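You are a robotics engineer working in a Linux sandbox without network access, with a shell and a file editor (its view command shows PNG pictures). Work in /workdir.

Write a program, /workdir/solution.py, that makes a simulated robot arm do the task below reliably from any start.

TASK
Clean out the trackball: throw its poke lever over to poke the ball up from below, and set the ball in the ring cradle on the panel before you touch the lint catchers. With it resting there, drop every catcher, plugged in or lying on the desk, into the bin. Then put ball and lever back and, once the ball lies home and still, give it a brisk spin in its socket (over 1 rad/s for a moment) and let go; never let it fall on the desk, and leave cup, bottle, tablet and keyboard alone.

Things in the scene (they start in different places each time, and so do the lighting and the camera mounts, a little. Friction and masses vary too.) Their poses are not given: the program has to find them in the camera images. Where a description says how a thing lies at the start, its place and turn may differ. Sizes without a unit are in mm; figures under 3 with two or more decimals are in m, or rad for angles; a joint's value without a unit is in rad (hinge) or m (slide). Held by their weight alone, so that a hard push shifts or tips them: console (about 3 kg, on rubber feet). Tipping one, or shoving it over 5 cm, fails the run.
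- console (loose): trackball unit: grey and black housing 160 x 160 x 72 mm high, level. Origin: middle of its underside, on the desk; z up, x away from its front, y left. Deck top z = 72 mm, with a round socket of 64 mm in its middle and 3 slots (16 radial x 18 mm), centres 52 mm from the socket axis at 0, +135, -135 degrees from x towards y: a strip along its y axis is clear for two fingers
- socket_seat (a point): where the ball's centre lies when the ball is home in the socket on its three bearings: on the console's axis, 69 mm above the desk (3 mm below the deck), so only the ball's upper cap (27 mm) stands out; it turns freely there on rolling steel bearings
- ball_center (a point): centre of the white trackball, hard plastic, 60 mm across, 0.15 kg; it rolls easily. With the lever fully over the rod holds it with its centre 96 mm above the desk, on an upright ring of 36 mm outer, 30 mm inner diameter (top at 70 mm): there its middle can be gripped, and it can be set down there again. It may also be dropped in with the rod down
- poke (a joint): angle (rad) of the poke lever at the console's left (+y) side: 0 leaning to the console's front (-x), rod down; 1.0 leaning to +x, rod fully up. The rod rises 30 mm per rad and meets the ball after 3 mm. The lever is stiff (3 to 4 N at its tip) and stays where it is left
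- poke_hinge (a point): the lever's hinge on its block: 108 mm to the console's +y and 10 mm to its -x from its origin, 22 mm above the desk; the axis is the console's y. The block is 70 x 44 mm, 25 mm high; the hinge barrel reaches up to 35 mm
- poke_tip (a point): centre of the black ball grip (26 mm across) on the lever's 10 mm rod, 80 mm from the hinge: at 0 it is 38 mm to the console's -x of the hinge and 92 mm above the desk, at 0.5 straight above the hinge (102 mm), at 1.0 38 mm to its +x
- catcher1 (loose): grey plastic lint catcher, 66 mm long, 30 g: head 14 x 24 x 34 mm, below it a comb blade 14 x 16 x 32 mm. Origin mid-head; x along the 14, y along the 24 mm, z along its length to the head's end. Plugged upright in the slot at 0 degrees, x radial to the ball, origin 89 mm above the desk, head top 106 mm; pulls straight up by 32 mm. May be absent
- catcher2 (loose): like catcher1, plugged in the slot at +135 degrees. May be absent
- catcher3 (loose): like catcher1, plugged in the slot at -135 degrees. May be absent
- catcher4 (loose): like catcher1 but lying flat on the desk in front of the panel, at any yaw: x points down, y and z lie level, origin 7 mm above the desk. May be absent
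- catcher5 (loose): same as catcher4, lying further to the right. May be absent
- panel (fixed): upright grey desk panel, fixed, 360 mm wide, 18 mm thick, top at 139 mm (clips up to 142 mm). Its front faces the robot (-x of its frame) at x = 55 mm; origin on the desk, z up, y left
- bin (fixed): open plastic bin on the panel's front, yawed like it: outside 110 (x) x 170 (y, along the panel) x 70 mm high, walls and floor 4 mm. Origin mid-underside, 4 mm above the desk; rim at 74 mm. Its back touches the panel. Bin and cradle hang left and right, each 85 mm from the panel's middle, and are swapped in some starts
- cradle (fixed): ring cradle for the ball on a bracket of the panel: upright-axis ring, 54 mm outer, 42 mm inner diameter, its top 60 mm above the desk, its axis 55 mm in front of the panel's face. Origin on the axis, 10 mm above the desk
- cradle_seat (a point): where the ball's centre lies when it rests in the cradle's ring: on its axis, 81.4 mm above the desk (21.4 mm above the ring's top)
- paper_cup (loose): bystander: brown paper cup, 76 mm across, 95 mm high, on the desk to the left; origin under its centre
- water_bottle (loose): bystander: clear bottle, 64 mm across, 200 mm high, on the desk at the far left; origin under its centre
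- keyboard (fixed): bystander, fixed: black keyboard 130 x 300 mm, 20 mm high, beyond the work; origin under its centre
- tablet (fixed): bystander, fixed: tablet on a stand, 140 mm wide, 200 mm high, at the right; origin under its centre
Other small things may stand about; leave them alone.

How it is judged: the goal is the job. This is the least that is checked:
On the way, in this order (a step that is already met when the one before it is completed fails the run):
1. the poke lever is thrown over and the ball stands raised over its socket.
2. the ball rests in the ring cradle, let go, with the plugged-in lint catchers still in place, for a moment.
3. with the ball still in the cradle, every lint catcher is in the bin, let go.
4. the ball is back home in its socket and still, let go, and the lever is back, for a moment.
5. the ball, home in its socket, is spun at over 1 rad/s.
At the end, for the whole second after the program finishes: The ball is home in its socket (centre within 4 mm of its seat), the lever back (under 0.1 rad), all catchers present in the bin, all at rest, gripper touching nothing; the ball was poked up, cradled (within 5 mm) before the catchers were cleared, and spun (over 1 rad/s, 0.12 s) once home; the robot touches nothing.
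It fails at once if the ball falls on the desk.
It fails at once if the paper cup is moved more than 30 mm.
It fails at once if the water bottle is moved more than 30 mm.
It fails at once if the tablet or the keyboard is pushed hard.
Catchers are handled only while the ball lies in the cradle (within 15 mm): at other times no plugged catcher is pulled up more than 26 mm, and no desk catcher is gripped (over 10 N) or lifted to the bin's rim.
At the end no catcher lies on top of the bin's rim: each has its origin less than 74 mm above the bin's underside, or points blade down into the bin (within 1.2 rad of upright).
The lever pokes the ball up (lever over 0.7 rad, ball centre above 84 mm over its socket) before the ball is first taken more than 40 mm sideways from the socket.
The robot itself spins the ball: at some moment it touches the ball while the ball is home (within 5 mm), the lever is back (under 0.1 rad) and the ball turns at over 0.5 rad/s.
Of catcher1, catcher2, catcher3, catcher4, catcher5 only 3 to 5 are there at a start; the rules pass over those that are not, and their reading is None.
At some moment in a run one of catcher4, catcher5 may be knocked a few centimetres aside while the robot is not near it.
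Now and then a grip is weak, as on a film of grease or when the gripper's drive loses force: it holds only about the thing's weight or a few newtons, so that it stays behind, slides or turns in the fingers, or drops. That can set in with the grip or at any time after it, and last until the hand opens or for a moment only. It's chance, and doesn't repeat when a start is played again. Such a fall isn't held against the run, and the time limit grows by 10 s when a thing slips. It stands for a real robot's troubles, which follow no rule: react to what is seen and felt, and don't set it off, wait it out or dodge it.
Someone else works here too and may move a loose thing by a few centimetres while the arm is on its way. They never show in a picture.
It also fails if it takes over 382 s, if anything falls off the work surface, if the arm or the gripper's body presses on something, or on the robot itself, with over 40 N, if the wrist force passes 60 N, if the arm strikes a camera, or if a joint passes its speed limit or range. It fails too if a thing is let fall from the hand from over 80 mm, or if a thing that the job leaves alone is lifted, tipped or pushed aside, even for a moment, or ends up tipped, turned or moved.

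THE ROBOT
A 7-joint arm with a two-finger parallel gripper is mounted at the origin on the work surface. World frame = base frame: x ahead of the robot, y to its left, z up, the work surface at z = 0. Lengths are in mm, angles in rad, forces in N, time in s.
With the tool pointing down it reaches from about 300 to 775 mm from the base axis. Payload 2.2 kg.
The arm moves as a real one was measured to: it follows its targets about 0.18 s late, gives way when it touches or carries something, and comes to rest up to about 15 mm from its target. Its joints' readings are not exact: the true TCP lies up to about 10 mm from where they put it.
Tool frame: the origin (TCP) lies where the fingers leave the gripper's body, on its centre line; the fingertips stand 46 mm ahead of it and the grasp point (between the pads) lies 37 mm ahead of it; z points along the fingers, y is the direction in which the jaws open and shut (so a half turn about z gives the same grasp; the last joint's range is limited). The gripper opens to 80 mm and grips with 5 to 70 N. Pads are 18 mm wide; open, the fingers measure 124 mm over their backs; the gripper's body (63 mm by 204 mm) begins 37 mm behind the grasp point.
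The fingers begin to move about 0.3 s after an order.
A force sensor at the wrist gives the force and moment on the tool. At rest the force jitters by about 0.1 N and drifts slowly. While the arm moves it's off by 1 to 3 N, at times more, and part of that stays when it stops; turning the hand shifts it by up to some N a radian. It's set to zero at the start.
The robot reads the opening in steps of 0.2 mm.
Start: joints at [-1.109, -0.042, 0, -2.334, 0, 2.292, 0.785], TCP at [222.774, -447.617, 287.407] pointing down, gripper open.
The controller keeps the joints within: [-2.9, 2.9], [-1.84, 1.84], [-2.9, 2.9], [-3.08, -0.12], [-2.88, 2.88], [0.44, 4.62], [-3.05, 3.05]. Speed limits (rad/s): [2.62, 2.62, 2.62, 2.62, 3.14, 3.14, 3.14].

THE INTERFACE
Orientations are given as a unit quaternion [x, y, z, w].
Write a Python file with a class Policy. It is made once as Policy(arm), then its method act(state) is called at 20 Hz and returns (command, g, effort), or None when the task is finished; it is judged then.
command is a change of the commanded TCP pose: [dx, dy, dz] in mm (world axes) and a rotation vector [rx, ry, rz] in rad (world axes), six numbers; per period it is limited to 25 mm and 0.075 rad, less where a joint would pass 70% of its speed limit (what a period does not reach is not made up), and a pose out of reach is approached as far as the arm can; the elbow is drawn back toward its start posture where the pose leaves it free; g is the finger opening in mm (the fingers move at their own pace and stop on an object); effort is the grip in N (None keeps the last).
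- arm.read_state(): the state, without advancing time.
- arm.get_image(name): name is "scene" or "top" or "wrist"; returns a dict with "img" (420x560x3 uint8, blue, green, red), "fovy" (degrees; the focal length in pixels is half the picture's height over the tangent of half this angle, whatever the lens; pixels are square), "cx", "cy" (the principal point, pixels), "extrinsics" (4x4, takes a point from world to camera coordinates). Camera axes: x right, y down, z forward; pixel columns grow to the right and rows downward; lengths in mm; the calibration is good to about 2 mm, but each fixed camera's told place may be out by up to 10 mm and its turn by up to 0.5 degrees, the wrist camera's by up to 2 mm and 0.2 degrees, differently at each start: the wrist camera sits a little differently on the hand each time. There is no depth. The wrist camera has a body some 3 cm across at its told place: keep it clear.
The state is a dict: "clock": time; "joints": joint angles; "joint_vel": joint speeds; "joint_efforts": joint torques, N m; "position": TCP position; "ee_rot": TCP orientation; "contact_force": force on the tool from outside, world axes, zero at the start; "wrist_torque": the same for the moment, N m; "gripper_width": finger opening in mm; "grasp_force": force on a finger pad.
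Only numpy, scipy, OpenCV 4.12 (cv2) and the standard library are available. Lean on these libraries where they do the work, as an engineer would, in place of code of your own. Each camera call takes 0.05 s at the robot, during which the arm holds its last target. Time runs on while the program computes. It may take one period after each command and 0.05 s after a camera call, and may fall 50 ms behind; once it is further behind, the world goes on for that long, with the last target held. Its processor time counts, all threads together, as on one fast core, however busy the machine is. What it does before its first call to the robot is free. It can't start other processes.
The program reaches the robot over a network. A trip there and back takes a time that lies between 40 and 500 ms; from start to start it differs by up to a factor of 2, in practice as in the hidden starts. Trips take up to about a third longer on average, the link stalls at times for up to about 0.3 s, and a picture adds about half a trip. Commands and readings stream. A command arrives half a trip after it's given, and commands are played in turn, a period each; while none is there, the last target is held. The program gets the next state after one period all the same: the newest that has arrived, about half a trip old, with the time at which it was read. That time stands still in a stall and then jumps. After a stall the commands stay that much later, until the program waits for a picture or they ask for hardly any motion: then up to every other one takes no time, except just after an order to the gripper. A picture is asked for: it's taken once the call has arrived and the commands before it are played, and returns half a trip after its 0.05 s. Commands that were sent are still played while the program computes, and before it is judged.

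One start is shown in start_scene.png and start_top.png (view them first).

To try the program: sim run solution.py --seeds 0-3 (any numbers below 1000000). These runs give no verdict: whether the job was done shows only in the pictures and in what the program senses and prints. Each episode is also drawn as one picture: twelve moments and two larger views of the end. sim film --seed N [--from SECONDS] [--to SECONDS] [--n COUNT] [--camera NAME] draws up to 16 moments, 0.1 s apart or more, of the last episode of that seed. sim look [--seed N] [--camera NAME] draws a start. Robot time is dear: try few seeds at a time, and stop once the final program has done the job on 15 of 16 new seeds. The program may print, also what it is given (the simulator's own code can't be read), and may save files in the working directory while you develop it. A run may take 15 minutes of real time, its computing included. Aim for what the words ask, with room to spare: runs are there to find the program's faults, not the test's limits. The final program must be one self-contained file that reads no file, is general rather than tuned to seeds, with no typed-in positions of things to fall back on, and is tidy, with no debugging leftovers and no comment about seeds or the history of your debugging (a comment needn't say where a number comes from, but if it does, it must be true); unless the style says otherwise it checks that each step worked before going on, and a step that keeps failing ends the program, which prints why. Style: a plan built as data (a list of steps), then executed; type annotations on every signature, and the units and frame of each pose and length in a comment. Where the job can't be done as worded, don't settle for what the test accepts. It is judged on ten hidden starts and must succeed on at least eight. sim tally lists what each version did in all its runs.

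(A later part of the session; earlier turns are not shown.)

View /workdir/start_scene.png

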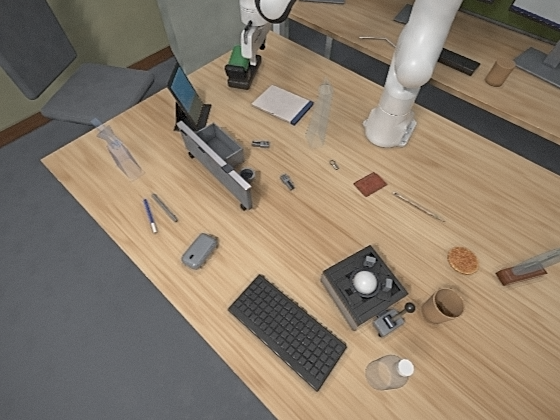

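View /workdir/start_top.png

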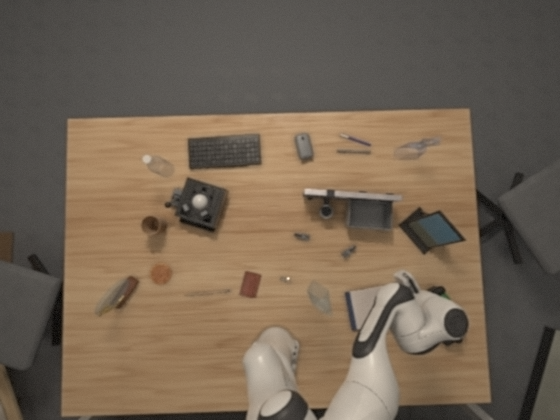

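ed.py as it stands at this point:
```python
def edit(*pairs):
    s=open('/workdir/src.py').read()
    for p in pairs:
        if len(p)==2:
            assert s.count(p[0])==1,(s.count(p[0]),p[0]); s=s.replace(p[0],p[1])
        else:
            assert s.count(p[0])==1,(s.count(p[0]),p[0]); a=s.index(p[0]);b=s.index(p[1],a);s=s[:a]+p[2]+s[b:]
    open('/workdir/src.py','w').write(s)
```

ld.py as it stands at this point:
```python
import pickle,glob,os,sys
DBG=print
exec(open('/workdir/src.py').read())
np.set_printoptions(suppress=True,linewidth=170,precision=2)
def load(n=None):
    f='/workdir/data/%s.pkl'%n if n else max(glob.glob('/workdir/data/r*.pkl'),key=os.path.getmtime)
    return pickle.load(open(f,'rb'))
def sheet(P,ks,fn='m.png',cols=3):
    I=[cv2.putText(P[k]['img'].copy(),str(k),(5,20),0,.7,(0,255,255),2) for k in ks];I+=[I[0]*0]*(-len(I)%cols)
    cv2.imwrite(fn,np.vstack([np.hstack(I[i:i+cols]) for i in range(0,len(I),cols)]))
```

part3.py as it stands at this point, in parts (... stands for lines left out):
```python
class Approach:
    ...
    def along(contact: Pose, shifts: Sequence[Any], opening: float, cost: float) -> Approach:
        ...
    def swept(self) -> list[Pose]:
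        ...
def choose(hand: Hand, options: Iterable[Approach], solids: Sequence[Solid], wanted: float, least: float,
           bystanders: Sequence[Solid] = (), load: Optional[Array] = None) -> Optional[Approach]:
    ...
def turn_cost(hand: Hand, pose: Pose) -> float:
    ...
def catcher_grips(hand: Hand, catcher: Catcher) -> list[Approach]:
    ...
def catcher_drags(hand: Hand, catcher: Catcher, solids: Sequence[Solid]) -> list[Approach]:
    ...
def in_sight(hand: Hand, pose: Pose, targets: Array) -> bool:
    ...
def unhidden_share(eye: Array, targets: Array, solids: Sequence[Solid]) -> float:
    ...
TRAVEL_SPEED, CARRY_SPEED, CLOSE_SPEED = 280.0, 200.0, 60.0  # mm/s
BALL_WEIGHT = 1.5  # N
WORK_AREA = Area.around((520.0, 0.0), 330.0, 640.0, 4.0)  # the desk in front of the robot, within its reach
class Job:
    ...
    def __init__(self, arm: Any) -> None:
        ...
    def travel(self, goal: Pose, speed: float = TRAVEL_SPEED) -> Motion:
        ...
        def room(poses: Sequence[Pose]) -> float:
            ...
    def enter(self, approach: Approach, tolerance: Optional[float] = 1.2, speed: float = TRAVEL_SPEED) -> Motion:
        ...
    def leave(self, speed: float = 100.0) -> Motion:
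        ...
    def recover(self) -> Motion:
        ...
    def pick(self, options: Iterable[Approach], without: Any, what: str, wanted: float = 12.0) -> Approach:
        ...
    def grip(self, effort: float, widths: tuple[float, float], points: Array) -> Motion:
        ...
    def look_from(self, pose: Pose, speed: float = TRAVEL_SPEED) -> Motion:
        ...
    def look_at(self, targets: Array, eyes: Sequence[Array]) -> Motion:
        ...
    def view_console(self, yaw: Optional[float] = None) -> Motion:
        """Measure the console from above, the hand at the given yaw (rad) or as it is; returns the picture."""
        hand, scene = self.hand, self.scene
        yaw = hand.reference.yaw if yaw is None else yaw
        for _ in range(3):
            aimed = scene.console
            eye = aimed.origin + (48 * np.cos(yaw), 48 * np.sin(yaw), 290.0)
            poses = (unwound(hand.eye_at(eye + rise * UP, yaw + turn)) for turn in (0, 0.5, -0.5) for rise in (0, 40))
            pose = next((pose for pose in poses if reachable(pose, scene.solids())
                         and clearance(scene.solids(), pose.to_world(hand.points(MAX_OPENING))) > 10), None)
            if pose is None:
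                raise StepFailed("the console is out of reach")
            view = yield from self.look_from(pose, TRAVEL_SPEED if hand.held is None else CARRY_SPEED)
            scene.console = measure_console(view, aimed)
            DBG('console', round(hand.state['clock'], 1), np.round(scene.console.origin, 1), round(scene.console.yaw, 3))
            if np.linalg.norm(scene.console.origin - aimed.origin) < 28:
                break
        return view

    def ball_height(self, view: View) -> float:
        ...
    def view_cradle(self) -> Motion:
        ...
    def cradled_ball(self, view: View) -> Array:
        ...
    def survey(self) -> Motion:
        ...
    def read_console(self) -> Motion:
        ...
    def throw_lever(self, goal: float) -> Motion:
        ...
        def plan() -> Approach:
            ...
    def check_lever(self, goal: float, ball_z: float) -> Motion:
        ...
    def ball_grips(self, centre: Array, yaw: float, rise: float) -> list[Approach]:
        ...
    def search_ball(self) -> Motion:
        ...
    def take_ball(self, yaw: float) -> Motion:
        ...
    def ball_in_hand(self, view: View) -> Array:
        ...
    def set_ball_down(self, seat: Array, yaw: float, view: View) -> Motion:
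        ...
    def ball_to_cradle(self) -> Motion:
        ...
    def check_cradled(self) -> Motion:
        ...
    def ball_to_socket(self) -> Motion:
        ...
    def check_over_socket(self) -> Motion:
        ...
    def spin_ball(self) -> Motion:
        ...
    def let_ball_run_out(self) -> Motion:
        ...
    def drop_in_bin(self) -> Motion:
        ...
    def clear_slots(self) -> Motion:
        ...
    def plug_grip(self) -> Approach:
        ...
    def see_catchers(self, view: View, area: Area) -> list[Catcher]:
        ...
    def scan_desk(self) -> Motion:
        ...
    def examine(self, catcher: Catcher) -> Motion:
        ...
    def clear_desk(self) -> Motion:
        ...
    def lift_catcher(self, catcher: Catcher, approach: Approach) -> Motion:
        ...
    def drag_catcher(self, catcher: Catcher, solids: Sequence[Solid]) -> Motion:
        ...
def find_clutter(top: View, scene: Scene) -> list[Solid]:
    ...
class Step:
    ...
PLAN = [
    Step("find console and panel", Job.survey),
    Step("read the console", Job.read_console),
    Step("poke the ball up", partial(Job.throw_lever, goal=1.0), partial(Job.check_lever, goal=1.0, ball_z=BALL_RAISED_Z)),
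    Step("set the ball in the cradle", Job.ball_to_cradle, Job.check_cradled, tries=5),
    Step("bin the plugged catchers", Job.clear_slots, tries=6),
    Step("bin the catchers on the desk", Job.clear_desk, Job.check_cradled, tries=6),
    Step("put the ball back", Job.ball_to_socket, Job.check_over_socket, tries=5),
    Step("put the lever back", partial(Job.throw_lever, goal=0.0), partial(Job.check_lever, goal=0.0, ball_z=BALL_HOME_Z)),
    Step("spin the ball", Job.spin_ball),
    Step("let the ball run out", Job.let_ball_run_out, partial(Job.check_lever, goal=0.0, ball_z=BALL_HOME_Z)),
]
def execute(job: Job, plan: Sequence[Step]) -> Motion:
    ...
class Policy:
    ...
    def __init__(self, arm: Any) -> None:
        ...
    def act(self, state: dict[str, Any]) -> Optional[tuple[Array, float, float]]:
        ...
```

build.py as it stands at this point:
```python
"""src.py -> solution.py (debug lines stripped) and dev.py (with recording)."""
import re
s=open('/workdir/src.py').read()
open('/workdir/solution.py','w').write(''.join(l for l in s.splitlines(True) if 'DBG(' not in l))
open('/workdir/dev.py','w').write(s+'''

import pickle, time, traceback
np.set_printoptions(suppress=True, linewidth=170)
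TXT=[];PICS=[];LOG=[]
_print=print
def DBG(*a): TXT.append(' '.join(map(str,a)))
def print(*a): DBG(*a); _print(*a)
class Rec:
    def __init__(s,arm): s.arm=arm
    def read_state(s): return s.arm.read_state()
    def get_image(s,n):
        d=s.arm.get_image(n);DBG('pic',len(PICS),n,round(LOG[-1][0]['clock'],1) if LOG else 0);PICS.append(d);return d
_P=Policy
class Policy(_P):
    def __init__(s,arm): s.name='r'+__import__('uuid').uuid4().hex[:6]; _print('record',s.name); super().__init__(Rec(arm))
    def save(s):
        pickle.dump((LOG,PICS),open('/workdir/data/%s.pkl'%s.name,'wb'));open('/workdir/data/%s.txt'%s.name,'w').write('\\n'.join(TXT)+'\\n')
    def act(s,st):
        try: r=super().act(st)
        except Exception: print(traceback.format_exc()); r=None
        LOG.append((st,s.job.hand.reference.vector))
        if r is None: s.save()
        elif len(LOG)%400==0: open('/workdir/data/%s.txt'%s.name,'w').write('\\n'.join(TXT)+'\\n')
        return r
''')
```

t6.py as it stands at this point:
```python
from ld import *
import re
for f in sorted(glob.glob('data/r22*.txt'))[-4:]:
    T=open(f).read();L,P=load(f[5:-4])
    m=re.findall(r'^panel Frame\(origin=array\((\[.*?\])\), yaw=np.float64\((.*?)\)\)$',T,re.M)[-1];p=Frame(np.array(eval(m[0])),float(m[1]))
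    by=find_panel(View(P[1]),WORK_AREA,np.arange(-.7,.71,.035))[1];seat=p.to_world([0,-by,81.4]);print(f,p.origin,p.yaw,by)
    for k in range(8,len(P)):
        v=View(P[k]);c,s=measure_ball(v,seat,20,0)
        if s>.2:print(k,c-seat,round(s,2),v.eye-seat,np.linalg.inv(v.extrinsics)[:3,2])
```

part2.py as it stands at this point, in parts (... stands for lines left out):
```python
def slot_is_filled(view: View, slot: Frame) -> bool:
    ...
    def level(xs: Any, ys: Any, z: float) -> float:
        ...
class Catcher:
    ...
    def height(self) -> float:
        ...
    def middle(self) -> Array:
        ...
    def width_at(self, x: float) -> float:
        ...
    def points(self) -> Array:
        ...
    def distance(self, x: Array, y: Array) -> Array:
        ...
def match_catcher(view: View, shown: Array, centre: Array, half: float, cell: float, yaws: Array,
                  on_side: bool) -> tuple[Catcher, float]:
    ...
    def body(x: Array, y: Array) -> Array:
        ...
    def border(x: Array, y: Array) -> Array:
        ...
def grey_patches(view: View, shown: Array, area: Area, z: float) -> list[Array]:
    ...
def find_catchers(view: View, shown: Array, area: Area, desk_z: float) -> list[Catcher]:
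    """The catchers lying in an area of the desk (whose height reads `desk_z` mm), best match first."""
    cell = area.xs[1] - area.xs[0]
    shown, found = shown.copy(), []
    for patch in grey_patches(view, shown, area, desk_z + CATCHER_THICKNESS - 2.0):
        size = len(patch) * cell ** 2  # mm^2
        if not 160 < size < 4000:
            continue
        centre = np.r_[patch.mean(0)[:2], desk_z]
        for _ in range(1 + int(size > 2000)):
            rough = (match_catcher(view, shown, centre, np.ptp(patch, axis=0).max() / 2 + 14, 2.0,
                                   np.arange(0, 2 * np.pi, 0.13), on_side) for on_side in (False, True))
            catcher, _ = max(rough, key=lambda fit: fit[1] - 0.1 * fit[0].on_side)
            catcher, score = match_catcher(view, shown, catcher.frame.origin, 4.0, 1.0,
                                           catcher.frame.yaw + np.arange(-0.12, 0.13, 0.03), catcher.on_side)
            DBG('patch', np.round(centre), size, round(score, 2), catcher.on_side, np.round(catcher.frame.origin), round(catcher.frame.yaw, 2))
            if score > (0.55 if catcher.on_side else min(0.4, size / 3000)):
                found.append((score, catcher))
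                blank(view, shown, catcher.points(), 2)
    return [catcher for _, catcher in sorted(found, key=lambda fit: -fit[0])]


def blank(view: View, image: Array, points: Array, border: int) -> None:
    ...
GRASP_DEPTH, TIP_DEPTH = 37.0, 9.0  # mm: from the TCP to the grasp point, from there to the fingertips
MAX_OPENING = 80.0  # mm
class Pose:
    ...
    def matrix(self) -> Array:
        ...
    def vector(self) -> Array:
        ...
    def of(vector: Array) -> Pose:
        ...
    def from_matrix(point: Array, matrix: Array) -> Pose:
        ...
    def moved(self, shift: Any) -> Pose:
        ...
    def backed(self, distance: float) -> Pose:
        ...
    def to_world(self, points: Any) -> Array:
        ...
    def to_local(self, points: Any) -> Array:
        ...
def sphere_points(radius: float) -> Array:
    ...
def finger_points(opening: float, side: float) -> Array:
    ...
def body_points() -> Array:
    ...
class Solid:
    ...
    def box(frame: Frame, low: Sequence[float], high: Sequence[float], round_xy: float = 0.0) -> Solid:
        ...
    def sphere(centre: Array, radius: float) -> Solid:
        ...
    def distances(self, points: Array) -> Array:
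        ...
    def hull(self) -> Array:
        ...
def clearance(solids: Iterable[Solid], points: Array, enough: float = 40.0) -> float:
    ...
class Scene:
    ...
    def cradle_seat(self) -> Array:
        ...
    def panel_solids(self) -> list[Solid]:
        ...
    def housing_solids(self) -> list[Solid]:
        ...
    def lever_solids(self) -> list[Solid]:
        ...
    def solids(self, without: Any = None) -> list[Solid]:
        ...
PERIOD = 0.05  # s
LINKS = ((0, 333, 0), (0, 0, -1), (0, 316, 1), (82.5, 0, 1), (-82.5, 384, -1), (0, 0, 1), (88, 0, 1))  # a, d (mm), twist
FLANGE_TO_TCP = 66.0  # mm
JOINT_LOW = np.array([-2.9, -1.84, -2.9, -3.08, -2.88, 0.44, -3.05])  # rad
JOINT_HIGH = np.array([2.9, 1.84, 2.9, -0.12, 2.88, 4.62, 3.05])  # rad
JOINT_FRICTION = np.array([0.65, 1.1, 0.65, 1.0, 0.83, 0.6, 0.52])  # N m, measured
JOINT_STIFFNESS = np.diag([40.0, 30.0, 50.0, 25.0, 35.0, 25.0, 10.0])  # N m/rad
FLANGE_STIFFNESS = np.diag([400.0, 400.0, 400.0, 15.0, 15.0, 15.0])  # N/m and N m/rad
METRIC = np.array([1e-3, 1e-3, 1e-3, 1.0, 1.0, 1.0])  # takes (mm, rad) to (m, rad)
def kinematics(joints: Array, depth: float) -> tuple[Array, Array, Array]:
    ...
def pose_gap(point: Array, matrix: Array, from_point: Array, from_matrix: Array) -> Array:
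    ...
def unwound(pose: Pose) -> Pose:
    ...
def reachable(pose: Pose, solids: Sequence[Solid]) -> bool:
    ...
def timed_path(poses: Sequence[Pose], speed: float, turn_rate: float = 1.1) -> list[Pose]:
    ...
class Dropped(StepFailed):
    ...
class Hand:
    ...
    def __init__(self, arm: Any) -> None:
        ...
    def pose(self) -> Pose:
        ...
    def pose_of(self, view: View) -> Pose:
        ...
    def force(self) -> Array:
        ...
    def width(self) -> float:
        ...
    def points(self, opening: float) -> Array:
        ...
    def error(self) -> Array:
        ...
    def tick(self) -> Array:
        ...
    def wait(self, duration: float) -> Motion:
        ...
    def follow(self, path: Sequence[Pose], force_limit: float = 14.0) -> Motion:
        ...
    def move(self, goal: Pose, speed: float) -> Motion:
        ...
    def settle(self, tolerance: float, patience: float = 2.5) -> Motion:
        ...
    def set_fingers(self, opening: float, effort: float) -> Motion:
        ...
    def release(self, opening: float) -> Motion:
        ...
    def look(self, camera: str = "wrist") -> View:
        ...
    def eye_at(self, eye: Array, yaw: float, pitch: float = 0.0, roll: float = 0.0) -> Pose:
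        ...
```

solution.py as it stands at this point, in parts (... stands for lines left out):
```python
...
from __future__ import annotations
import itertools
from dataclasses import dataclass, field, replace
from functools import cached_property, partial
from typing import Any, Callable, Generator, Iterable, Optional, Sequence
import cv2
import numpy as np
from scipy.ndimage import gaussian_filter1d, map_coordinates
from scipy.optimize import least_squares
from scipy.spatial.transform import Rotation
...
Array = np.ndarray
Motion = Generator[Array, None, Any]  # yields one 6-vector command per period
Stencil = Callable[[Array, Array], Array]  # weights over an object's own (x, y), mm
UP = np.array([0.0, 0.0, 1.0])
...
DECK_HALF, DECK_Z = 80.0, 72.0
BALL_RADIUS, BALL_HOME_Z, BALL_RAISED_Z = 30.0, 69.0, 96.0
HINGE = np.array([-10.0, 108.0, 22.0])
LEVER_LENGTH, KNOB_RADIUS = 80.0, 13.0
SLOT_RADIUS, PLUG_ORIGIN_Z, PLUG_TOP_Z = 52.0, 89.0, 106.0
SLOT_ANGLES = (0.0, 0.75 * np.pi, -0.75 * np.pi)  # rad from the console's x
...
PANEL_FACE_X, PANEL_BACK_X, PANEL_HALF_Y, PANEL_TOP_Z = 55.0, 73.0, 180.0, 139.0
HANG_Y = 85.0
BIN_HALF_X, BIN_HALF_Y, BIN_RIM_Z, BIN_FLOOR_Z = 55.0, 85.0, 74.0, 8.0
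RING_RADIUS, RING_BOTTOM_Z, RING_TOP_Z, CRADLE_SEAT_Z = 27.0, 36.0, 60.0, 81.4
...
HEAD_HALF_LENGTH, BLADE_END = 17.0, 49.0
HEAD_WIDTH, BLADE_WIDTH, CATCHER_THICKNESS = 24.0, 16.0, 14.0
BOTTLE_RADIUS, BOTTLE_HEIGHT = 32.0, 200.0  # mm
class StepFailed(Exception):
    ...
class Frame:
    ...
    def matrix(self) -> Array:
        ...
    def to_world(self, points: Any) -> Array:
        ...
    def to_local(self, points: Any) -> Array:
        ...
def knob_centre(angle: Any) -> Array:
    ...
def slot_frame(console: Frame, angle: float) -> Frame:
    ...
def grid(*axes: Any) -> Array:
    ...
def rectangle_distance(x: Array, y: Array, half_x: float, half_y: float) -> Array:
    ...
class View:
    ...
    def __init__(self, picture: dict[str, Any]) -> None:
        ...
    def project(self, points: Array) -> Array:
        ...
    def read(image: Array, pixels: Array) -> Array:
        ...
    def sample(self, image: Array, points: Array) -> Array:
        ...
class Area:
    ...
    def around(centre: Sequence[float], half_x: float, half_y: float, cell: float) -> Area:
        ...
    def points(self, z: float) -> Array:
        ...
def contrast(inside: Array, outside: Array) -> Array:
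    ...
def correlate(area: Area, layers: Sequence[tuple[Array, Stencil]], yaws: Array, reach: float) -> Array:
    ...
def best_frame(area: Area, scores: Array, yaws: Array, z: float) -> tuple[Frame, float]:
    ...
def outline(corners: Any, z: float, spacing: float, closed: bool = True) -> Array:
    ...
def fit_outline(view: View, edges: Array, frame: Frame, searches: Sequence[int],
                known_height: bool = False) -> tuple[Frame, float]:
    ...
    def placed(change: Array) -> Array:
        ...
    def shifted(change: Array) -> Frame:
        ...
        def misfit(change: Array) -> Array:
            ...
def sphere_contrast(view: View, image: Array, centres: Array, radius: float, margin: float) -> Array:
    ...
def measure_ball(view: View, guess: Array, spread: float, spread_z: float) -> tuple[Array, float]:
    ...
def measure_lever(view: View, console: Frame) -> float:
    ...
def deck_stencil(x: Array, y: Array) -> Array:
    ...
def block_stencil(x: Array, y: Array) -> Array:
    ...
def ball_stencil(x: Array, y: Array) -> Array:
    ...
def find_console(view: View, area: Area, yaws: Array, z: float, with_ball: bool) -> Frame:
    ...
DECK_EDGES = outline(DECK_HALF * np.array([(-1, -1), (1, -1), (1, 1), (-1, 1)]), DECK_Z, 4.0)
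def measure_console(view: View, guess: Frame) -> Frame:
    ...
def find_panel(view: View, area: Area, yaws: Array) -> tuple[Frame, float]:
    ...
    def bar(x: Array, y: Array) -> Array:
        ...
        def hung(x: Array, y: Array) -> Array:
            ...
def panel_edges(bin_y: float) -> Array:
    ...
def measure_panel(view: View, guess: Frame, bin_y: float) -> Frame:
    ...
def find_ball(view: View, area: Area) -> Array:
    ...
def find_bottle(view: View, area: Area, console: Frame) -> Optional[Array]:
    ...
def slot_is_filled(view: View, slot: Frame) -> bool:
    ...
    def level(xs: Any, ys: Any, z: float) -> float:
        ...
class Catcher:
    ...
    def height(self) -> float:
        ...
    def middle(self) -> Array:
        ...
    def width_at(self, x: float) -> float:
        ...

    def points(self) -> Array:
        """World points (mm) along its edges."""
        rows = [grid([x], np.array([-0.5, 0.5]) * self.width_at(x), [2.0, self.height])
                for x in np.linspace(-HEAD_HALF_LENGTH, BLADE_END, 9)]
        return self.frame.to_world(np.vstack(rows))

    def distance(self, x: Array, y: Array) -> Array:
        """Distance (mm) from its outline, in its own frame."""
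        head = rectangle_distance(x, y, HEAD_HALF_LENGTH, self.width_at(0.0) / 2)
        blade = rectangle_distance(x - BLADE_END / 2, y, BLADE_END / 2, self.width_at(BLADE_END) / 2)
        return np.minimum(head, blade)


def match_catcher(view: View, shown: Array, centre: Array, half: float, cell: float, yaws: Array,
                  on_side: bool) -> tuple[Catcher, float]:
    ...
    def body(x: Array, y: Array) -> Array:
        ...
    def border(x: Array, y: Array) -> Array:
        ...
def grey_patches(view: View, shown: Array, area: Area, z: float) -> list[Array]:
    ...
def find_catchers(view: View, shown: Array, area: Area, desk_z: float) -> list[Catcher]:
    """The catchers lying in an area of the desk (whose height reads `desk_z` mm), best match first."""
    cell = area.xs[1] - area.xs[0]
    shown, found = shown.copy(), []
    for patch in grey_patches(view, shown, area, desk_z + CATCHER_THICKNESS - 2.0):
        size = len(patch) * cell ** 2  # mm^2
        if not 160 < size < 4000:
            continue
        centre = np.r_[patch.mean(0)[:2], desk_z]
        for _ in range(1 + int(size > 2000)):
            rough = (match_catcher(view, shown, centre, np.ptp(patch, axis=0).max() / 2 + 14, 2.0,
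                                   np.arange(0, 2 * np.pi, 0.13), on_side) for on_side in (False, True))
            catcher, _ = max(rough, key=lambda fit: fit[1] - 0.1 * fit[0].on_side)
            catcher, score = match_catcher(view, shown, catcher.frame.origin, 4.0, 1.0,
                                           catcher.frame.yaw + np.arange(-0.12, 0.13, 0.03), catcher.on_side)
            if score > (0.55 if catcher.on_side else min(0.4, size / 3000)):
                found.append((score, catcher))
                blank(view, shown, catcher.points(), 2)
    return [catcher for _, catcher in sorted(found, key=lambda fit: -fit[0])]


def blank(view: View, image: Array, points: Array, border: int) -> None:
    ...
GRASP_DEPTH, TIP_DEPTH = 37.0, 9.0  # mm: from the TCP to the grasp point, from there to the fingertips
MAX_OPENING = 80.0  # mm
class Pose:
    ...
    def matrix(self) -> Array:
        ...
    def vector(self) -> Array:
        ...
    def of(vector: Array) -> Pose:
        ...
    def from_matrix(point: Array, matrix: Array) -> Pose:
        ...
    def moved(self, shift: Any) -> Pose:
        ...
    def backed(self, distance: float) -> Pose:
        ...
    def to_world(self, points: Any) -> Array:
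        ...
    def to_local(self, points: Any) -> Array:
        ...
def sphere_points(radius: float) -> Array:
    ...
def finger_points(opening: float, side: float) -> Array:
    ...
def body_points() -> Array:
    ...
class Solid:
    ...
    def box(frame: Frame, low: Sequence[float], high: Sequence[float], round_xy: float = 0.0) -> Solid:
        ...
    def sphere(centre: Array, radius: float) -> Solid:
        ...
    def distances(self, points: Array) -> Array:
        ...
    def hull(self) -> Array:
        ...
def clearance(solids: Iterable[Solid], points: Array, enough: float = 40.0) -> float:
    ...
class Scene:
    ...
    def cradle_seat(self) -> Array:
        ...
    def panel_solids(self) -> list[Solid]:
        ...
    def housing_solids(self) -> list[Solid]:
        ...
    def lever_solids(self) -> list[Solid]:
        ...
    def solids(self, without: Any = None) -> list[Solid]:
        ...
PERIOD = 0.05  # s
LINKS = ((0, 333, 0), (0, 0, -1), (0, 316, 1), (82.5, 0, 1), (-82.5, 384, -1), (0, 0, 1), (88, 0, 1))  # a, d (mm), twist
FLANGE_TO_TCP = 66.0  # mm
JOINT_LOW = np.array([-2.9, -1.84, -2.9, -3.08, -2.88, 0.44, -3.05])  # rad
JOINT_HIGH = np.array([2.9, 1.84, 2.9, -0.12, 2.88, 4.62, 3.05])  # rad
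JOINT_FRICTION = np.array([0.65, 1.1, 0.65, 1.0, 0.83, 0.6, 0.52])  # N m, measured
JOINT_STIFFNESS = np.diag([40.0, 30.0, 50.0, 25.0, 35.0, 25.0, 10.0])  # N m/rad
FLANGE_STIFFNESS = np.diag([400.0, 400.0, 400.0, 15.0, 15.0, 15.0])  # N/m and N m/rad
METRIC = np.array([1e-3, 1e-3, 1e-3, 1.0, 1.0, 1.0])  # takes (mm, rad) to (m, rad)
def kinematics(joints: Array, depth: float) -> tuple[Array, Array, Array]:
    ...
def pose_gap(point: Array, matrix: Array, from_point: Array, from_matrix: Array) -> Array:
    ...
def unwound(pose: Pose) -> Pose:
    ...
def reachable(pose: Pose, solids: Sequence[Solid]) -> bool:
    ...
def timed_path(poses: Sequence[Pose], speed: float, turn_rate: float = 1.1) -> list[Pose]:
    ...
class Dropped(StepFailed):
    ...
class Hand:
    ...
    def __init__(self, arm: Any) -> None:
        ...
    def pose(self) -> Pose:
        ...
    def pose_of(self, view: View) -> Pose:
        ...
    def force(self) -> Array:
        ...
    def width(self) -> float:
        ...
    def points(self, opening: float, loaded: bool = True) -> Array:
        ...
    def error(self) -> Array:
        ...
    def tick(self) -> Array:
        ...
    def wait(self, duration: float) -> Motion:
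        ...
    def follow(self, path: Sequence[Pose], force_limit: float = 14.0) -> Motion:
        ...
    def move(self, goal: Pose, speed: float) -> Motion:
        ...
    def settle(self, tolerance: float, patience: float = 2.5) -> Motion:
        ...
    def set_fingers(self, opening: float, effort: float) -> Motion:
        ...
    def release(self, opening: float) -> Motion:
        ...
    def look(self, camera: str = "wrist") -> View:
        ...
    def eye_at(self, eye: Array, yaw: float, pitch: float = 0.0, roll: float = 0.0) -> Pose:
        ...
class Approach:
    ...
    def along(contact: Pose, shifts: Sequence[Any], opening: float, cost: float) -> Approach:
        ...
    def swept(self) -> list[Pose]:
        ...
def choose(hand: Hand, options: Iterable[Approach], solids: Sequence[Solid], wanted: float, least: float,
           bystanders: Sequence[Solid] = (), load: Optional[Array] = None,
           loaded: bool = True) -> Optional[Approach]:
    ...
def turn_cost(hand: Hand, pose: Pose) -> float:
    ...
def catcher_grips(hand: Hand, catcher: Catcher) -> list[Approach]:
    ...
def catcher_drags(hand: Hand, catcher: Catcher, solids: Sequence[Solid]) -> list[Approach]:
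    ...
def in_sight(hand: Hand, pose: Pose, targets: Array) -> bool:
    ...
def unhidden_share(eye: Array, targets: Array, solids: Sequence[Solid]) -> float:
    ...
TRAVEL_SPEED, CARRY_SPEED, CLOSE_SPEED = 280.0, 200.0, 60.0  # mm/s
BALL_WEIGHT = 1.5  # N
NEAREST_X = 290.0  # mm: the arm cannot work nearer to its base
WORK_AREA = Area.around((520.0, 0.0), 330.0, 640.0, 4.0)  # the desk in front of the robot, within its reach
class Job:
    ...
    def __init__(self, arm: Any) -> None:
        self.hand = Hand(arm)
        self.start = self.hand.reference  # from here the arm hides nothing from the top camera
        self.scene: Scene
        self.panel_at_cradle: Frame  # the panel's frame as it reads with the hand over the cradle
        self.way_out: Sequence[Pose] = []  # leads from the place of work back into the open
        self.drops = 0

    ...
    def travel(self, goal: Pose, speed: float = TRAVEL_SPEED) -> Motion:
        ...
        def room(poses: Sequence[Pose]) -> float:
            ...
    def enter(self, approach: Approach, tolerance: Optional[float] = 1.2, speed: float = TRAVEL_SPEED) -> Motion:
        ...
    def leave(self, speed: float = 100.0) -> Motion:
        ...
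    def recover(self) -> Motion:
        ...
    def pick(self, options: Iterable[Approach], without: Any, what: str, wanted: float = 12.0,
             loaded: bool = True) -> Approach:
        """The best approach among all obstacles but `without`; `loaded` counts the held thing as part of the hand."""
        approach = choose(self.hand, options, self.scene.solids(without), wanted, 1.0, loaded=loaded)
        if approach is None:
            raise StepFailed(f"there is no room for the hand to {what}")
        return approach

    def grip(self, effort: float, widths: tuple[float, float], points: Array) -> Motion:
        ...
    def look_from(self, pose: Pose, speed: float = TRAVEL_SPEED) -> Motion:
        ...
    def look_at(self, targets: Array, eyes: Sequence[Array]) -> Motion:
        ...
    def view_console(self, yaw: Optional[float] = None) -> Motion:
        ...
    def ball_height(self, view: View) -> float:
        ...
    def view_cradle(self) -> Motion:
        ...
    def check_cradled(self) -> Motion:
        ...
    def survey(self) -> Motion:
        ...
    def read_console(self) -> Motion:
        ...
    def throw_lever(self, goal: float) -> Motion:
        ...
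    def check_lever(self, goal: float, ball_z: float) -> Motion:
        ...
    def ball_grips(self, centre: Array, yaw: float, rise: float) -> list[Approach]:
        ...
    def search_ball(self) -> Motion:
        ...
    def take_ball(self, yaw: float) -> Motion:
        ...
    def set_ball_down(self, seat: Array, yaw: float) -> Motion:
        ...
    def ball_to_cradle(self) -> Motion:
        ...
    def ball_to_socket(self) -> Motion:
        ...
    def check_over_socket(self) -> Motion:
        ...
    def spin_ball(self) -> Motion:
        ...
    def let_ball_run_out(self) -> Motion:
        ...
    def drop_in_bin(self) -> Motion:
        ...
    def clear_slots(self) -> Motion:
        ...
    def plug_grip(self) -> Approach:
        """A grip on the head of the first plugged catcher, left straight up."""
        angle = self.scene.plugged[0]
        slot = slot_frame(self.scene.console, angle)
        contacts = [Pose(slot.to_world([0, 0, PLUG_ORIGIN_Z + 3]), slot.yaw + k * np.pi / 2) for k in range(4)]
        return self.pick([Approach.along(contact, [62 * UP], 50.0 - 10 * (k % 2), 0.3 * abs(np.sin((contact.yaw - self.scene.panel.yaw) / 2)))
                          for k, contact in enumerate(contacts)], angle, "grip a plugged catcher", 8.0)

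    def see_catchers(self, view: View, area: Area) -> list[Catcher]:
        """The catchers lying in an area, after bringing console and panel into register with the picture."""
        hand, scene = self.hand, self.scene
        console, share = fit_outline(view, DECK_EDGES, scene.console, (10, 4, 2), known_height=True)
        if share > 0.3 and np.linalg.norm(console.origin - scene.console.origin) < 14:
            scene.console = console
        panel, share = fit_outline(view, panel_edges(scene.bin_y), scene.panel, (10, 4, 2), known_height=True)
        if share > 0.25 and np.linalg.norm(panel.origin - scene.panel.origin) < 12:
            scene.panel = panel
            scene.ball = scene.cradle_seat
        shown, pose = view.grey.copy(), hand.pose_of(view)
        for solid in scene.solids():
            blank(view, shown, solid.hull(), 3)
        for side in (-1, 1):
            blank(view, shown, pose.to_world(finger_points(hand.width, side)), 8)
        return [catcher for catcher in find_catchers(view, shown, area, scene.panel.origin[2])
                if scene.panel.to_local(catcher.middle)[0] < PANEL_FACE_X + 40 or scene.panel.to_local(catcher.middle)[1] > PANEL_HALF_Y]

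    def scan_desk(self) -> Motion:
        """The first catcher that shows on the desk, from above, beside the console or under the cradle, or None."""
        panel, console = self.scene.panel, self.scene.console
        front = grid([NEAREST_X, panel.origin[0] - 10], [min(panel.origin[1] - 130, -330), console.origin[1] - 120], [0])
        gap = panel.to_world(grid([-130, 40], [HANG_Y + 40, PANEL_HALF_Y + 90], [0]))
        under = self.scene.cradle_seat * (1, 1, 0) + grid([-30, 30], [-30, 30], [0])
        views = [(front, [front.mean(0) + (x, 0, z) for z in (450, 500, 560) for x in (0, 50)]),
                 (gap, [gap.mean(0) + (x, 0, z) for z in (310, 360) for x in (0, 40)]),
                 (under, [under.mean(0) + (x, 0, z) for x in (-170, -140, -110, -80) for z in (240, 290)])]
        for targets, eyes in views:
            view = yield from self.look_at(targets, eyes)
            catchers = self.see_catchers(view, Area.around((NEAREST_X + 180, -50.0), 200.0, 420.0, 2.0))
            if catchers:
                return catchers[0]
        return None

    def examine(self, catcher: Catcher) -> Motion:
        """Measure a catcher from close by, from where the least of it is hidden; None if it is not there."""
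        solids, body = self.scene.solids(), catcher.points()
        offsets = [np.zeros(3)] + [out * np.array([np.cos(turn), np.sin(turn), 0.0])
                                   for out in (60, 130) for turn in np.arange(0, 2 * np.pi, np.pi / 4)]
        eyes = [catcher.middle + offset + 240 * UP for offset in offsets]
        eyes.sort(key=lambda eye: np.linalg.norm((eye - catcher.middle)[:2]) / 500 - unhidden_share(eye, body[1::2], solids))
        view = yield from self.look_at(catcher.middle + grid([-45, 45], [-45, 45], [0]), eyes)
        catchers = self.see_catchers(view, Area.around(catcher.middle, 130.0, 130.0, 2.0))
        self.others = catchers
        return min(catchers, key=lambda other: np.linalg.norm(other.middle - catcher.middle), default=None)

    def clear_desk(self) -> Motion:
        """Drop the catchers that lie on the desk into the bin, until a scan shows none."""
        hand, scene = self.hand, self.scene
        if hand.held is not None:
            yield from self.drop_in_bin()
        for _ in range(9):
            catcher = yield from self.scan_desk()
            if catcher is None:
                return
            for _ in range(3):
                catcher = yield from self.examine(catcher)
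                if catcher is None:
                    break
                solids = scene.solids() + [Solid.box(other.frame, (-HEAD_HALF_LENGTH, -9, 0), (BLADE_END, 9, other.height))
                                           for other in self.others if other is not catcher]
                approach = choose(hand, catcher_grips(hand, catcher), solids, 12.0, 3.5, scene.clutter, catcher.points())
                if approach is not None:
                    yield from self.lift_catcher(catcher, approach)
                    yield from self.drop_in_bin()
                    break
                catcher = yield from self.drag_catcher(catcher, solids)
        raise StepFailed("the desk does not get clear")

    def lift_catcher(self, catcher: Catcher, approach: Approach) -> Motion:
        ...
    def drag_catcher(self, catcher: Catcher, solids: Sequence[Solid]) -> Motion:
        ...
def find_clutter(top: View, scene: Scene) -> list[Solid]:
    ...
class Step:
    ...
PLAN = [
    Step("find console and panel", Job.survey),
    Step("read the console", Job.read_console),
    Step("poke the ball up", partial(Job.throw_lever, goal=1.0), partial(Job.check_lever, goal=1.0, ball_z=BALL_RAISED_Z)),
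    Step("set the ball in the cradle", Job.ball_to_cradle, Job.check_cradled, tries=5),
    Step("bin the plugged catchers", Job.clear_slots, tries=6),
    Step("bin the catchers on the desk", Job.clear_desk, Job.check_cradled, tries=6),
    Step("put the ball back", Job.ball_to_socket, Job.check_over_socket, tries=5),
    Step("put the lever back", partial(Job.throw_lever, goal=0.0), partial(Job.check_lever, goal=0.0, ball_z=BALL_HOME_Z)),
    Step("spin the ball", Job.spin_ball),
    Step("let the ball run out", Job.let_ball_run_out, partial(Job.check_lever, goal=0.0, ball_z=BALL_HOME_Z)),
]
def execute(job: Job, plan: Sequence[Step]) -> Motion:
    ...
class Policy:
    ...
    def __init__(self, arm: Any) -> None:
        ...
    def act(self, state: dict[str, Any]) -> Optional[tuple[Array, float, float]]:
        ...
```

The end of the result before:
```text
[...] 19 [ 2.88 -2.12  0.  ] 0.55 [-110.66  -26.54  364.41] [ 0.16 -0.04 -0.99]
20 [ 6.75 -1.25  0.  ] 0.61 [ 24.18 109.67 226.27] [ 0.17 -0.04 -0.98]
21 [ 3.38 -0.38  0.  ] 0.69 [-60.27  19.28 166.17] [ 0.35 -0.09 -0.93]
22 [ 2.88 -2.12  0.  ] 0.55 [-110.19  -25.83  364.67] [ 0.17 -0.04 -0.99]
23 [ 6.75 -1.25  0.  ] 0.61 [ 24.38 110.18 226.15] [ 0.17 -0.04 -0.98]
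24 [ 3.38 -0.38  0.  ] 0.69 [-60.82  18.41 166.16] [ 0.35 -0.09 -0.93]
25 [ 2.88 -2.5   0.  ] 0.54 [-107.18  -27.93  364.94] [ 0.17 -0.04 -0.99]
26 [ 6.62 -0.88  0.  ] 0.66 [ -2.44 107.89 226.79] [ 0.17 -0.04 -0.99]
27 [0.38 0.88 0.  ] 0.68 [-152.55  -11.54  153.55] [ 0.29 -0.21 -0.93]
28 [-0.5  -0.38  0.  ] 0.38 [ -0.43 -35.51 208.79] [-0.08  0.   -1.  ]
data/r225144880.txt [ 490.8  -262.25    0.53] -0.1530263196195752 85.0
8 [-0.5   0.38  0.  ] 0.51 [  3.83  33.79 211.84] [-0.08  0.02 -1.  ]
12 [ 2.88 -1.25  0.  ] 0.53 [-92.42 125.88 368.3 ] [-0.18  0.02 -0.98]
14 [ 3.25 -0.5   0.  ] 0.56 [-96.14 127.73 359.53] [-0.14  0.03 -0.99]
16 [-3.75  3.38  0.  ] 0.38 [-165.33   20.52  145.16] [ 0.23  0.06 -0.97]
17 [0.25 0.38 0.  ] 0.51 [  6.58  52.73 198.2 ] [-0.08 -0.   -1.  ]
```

```bash
cd /workdir; python3 - <<'E'
from ed import edit
edit(
('''    def see_catchers(''','''    def scan_desk''','''    def see_catchers(self, view: View, area: Area) -> list[Catcher]:
        """The catchers lying in an area, after bringing console and panel into register with the picture."""
        scene = self.scene
        console, share = fit_outline(view, DECK_EDGES, self.console_from_above, (10, 4, 2), known_height=True)
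        near = np.linalg.norm(console.origin - self.console_from_above.origin) < 9
        scene.console = console if share > 0.45 and near else self.console_from_above
        scene.panel = self.panel_at_cradle
        ball, score = measure_ball(view, scene.cradle_seat, 10.0, 0.0)
        if score > 0.3:
            scene.panel = replace(scene.panel, origin=scene.panel.origin + ball - scene.cradle_seat)
        scene.ball = scene.cradle_seat
        DBG('reg', round(share, 2), np.round(console.origin - self.console_from_above.origin, 1), round(score, 2), np.round(scene.panel.origin - self.panel_at_cradle.origin, 1))
        shown, pose = view.grey.copy(), self.hand.pose_of(view)
        for solid in scene.solids():
            blank(view, shown, solid.hull(), round(4.0 * view.focal / (view.eye[2] - BIN_RIM_Z)))
        for side in (-1, 1):
            blank(view, shown, pose.to_world(finger_points(self.hand.width, side)), 10)
        DBG(SHOW(view, shown))
        return [catcher for catcher in find_catchers(view, shown, area, scene.panel.origin[2])
                if scene.panel.to_local(catcher.middle)[0] < PANEL_FACE_X + 10
                and clearance(scene.solids(), catcher.points()) > -5.0]

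'''),
("            DBG('console', round","            self.console_from_above = scene.console\n            DBG('console', round"),
("        self.way_out: Sequence","        self.console_from_above: Frame  # the console's frame as it reads with the hand over it\n        self.way_out: Sequence"),
)
E
sed -i "s/^class Rec:/def SHOW(*a): return ''\nclass Rec:/" build.py
cat > t7.py <<'E'
from ld import *
import ld,re
class FH(Hand):
    def __init__(s,L,P):
        s.state=L[0][0];v=View(P[0]);s.camera=s.pose.to_local(v.eye);s.camera_axes=v.extrinsics[:3,:3]@s.pose.matrix;s.body=np.vstack([body_points(), s.camera + sphere_points(27.0)]);s.held=None;s.reference=s.pose;s.opening=80
def job(n):
    T=open('data/%s.txt'%n).read();L,P=load(n)
    m=re.findall(r'^panel Frame\(origin=array\((\[.*?\])\), yaw=np.float64\((.*?)\)\)$',T,re.M)[-1];p=Frame(np.array(eval(m[0])),float(m[1]))
    m=re.findall(r'^console \S+ \[(.*?)\] (\S+)',T,re.M)[0];c=Frame(np.array(m[0].split(),float),float(m[1]))
    by=find_panel(View(P[1]),WORK_AREA,np.arange(-.7,.71,.035))[1]
    J=Job.__new__(Job);J.hand=FH(L,P);J.scene=Scene(c,p,by,None,None,1.0,[]);J.panel_at_cradle=p;J.console_from_above=c;J.scene.ball=J.scene.cradle_seat
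    J.scene.clutter=find_clutter(View(P[1]),J.scene)
    tm={int(a):float(b) for a,b in re.findall(r'^pic (\d+) \w+ (\S+)',T,re.M)}
    return J,L,P,tm,T
def replay(n,ks,fn='m.png'):
    J,L,P,tm,T=job(n);ims=[];t=np.array([l[0]['clock'] for l in L]);out={}
    def SHOW(v,sh):
        im=v.colour.astype(np.uint8);im[np.isnan(sh)]//=2;im[np.isnan(sh),0]+=100;im[sh>0,2]=200;ims.append(im);return ''
    ld.SHOW=SHOW
    for k in ks:
        J.hand.state=L[np.argmin(abs(t-tm[k]))][0];v=View(P[k]);print('pic',k)
        C=J.see_catchers(v,Area.around((470,-50),200,420,2.));out[k]=C
        for cc in C:
            for q in v.project(cc.points()[1::2]): cv2.circle(ims[-1],(round(q[0]),round(q[1])),1,(0,255,0),-1)
        cv2.putText(ims[-1],str(k),(5,20),0,.7,(0,255,255),2)
    ims+=[ims[0]*0]*(-len(ims)%3);cv2.imwrite(fn,np.vstack([np.hstack(ims[i:i+3]) for i in range(0,len(ims),3)]));return J,out
if __name__=='__main__': replay(sys.argv[1],eval(sys.argv[2]))
E
python3 t7.py r225144714 "[13,14,15,16,17,18,20,21,25,26,27]"
```

View /workdir/m.png

```text
clutter [(array([ 214., -452.,   60.]), array([ 74., 168.,  60.])), (array([ 448., -580.,   60.]), array([40., 76., 60.]))]
pic 13
reg 0.0 [0. 0. 0.] 0.61 [-0.4 -0.6 -0. ]

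patch [ 432. -151.    6.] 1296.0 0.8 False [ 426. -139.    6.] 5.17
patch [462. -84.   6.] 1300.0 0.81 False [450. -80.   6.] 5.95
pic 14
reg 0.0 [0. 0. 0.] 0.79 [ 3.4  4.1 -0. ]

patch [ 436. -146.    6.] 1368.0 0.93 False [ 430. -134.    6.] 5.14
patch [465. -79.   6.] 1288.0 0.89 False [453. -75.   6.] 5.95
pic 15
reg 0.12 [-13.    0.6   0. ] 0.6 [-0.6  0.6 -0. ]

patch [ 431. -150.    6.] 1248.0 0.78 False [ 426. -138.    6.] 5.14
pic 16
reg 0.0 [0. 0. 0.] 0.38 [ 1.8  4.8 -0. ]

patch [ 434. -145.    6.] 1288.0 0.9 False [ 429. -134.    6.] 5.14
pic 17
reg 0.25 [-4.6  1.2  0. ] 0.55 [ 2.9 -2.5 -0. ]

pic 18
reg 0.0 [0. 0. 0.] 0.01 [0. 0. 0.]

pic 20
reg 0.45 [-0.9  0.5  0. ] 0.62 [ 6.9 -1.5 -0. ]

pic 21
reg 0.0 [0. 0. 0.] 0.69 [ 3.1 -0.4 -0. ]

pic 25
reg 0.3 [-4.1  1.2  0. ] 0.54 [ 2.8 -2.5 -0. ]

pic 26
reg 0.43 [-2.1  0.9  0. ] 0.65 [ 6.9 -0.9 -0. ]

pic 27
reg 0.0 [0. 0. 0.] 0.68 [ 0.3  0.9 -0. ]
```

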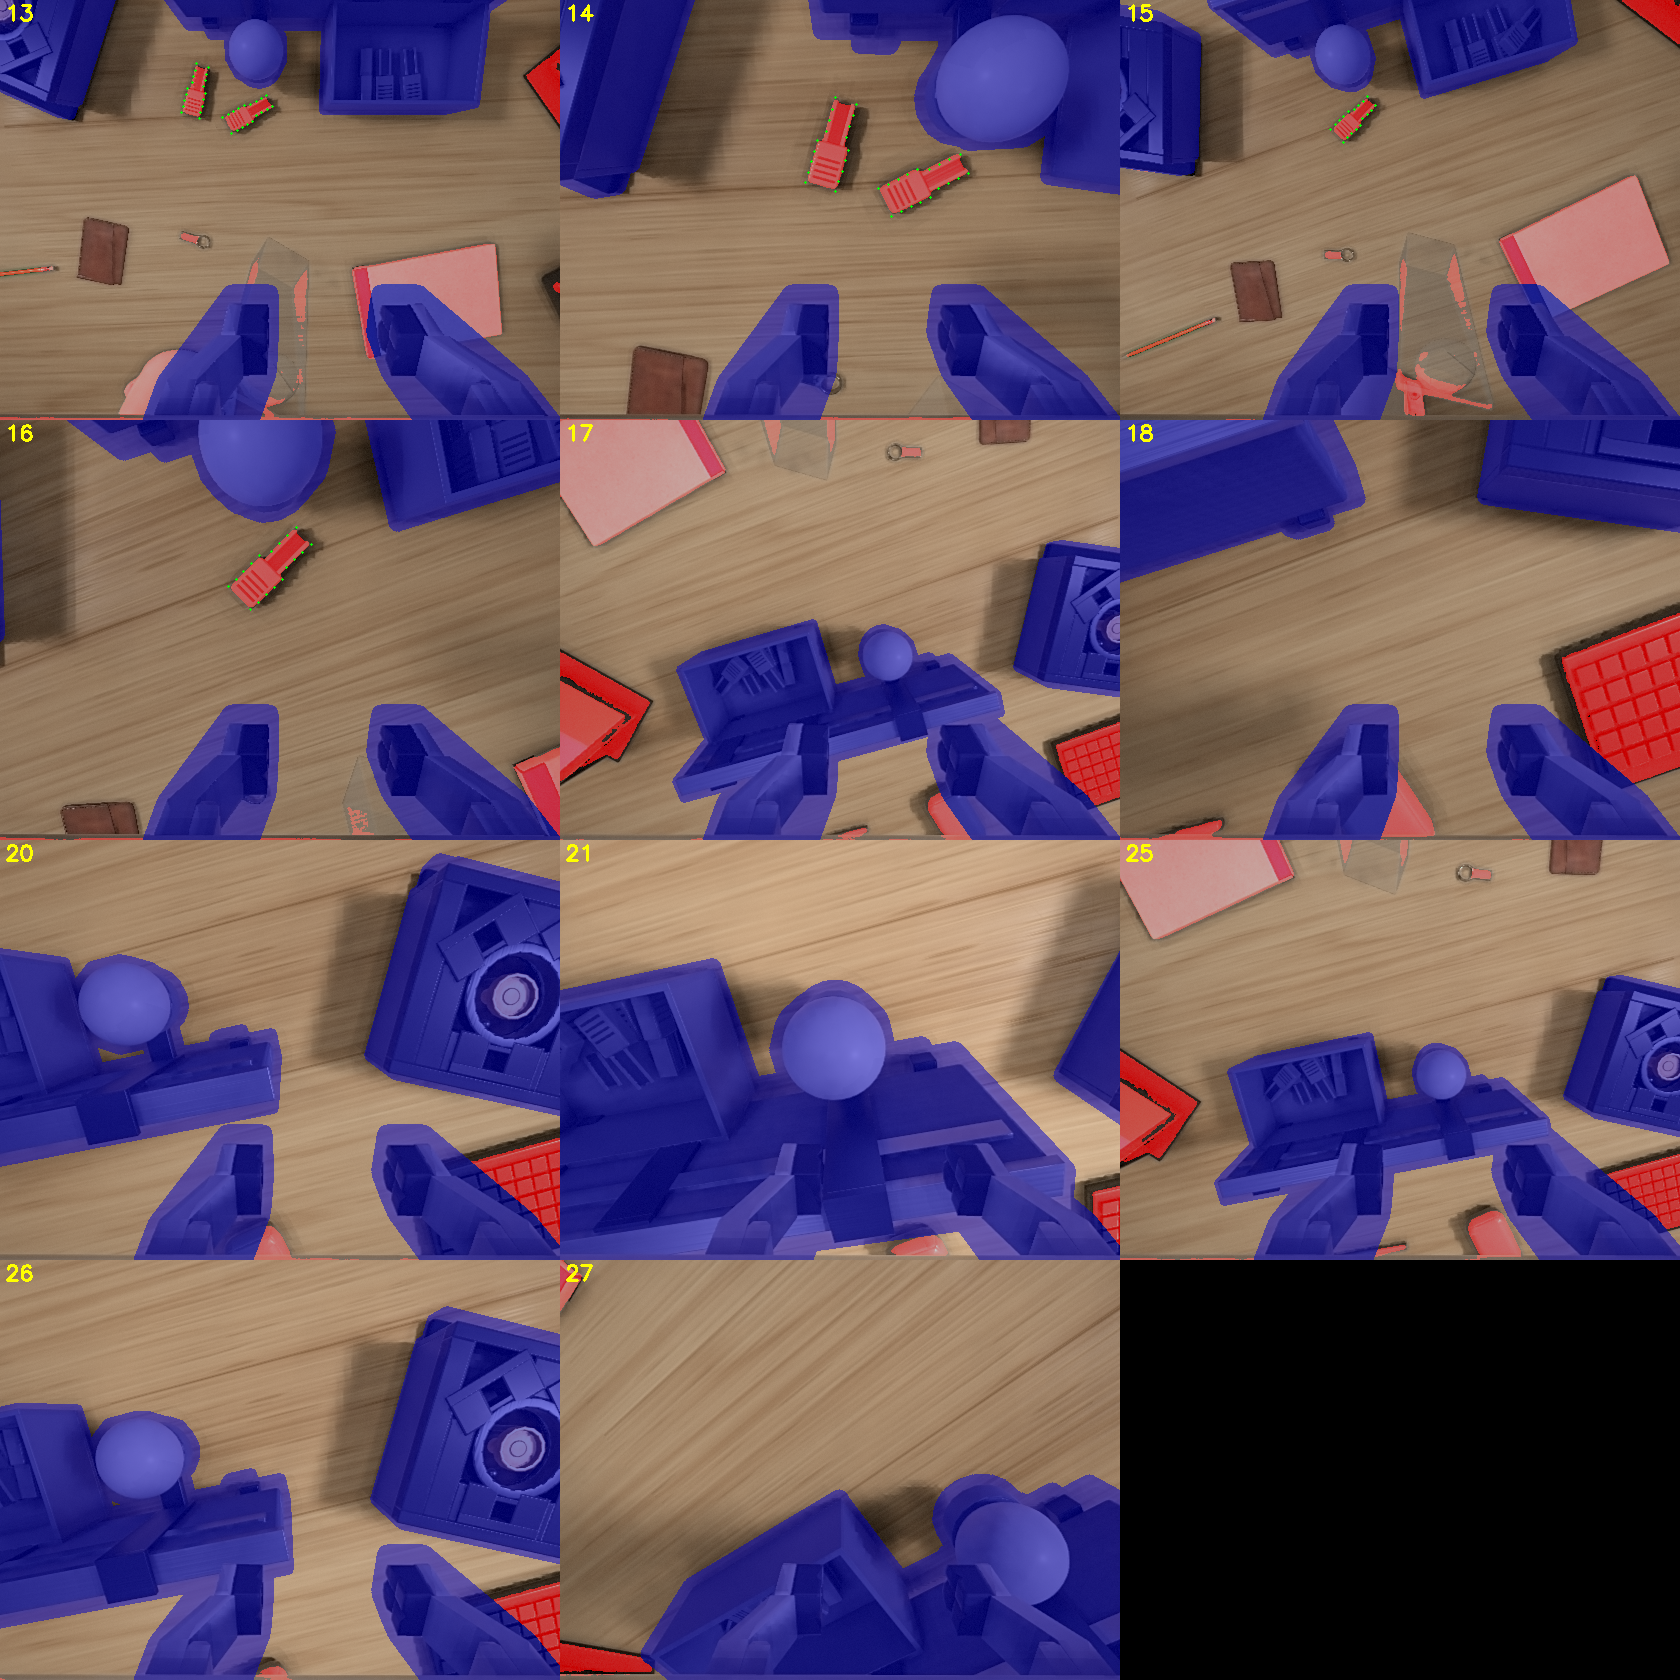

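```bash
cd /workdir; python3 - <<'E'
from ed import edit
edit(
('''            DBG('patch',''','''                found.append''','''            visible = np.mean(np.isfinite(view.sample(shown, catcher.top_points())))
            DBG('patch', np.round(centre), size, round(score, 2), round(visible, 2), catcher.on_side, np.round(catcher.frame.origin), round(catcher.frame.yaw, 2))
            if visible > (0.8 if catcher.on_side else 0.12) and score > 0.55 * visible:
'''),
('''    def distance(self, x: Array''','''    def top_points(self) -> Array:
        """World points (mm) spread over its upper face."""
        points = grid(np.arange(-16.0, BLADE_END, 3), np.arange(-10.5, 11, 3), [self.height])
        return self.frame.to_world(points[self.distance(points[:, 0], points[:, 1]) < 0])

    def distance(self, x: Array'''),
('''        shown, pose = view.grey.copy()''','''
    def scan_desk''','''        pose, past_hand = self.hand.pose_of(view), view.grey.copy()
        for side in (-1, 1):
            blank(view, past_hand, pose.to_world(finger_points(self.hand.width, side)), 10)
        past_hand[-25:] = np.nan  # the gripper's body
        shown = past_hand.copy()
        for solid in scene.solids():
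            blank(view, shown, solid.hull(), round(4.0 * view.focal / (view.eye[2] - BIN_RIM_Z)))
        DBG(SHOW(view, shown))
        return [catcher for catcher in find_catchers(view, shown, area, scene.panel.origin[2])
                if np.all(np.isfinite(view.sample(past_hand, catcher.points())))
                and scene.panel.to_local(catcher.middle)[0] < PANEL_FACE_X + 10
                and clearance(scene.solids(), catcher.points()) > -5.0]
'''),
('''        view = yield from self.look_at(catcher.middle + grid([-45, 45], [-45, 45], [0]), eyes)
        catchers = self.see_catchers(view, Area.around(catcher.middle, 130.0, 130.0, 2.0))
        self.others = catchers
        return min(catchers, key=lambda other: np.linalg.norm(other.middle - catcher.middle), default=None)
''','''        view = yield from self.look_at(catcher.middle + grid([-55, 55], [-55, 55], [0]), eyes)
        catchers = self.see_catchers(view, Area.around(catcher.middle, 140.0, 140.0, 2.0))
        catchers.sort(key=lambda other: np.linalg.norm(other.middle - catcher.middle))
        return catchers if catchers and np.linalg.norm(catchers[0].middle - catcher.middle) < 60 else []
'''),
('''"""Measure a catcher from close by, from where the least of it is hidden; None if it is not there."""''','''"""Look at a catcher from close by, from where the least of it is hidden.

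        Returns it and its neighbours, nearest first; nothing if it is no longer there.
        """'''),
('''                catcher = yield from self.examine(catcher)
''','''                approach = choose''','''                seen = yield from self.examine(catcher)
                if not seen:
                    break
                catcher = seen[0]
                solids = scene.solids() + [Solid.box(other.frame, (-HEAD_HALF_LENGTH, -10, 0), (BLADE_END, 10, other.height))
                                           for other in seen[1:]]
'''),
)
E
cat > t8.py <<'E'
from t7 import *
import time
J,L,P,tm,T=job('r225144714');ld.SHOW=lambda *a:''
p=Frame(np.array([553.5,-181,3.5]),.01);c=Frame(np.array([466,56,2.5]),.116)
J.scene=S=Scene(c,p,-85,None,None,1.0,[]);S.ball=None
P=pickle.load(open(sorted(glob.glob('data/p1*'))[0],'rb'))[1]
for k in (6,8):
    v=View(P[k]);sh=v.grey.copy()
    for so in S.solids(): blank(v,sh,so.hull(),4)
    C=find_catchers(v,sh,Area.around((540,-80),60,60,2.),3.5)
    if k==6: cat=C[0]
S.ball=S.cradle_seat;print(p.to_local(cat.frame.origin),cat.frame.yaw,clearance(S.solids(),cat.points()))
t=time.process_time();print(choose(J.hand,catcher_grips(J.hand,cat),S.solids(),12,-15,(),cat.points()) is None,time.process_time()-t)
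t=time.process_time();D=catcher_drags(J.hand,cat,S.solids());print(len(D),time.process_time()-t);print(choose(J.hand,D,S.solids(),12,-15) is None,time.process_time()-t)
E
python3 t8.py
```

```text
clutter [(array([ 214., -452.,   60.]), array([ 74., 168.,  60.])), (array([ 448., -580.,   60.]), array([40., 76., 60.]))]
patch [529. -86.   4.] 668.0 0.57 0.66 False [531. -87.   4.] 0.52
patch [563. -65.   4.] 188.0 0.0 0.0 False [541. -90.   4.] 5.49
patch [550. -75.   4.] 860.0 0.26 0.72 False [538. -84.   4.] 0.45
[-21.72  94.05   0.  ] 0.52 16.112440776466304
True 2.3721123129999997
6300 0.32910941600000054
choose [ 523.25 -138.14   30.18    0.      0.7     0.  ] 80.0 1.05 room -3.2
False 8.654238005
```

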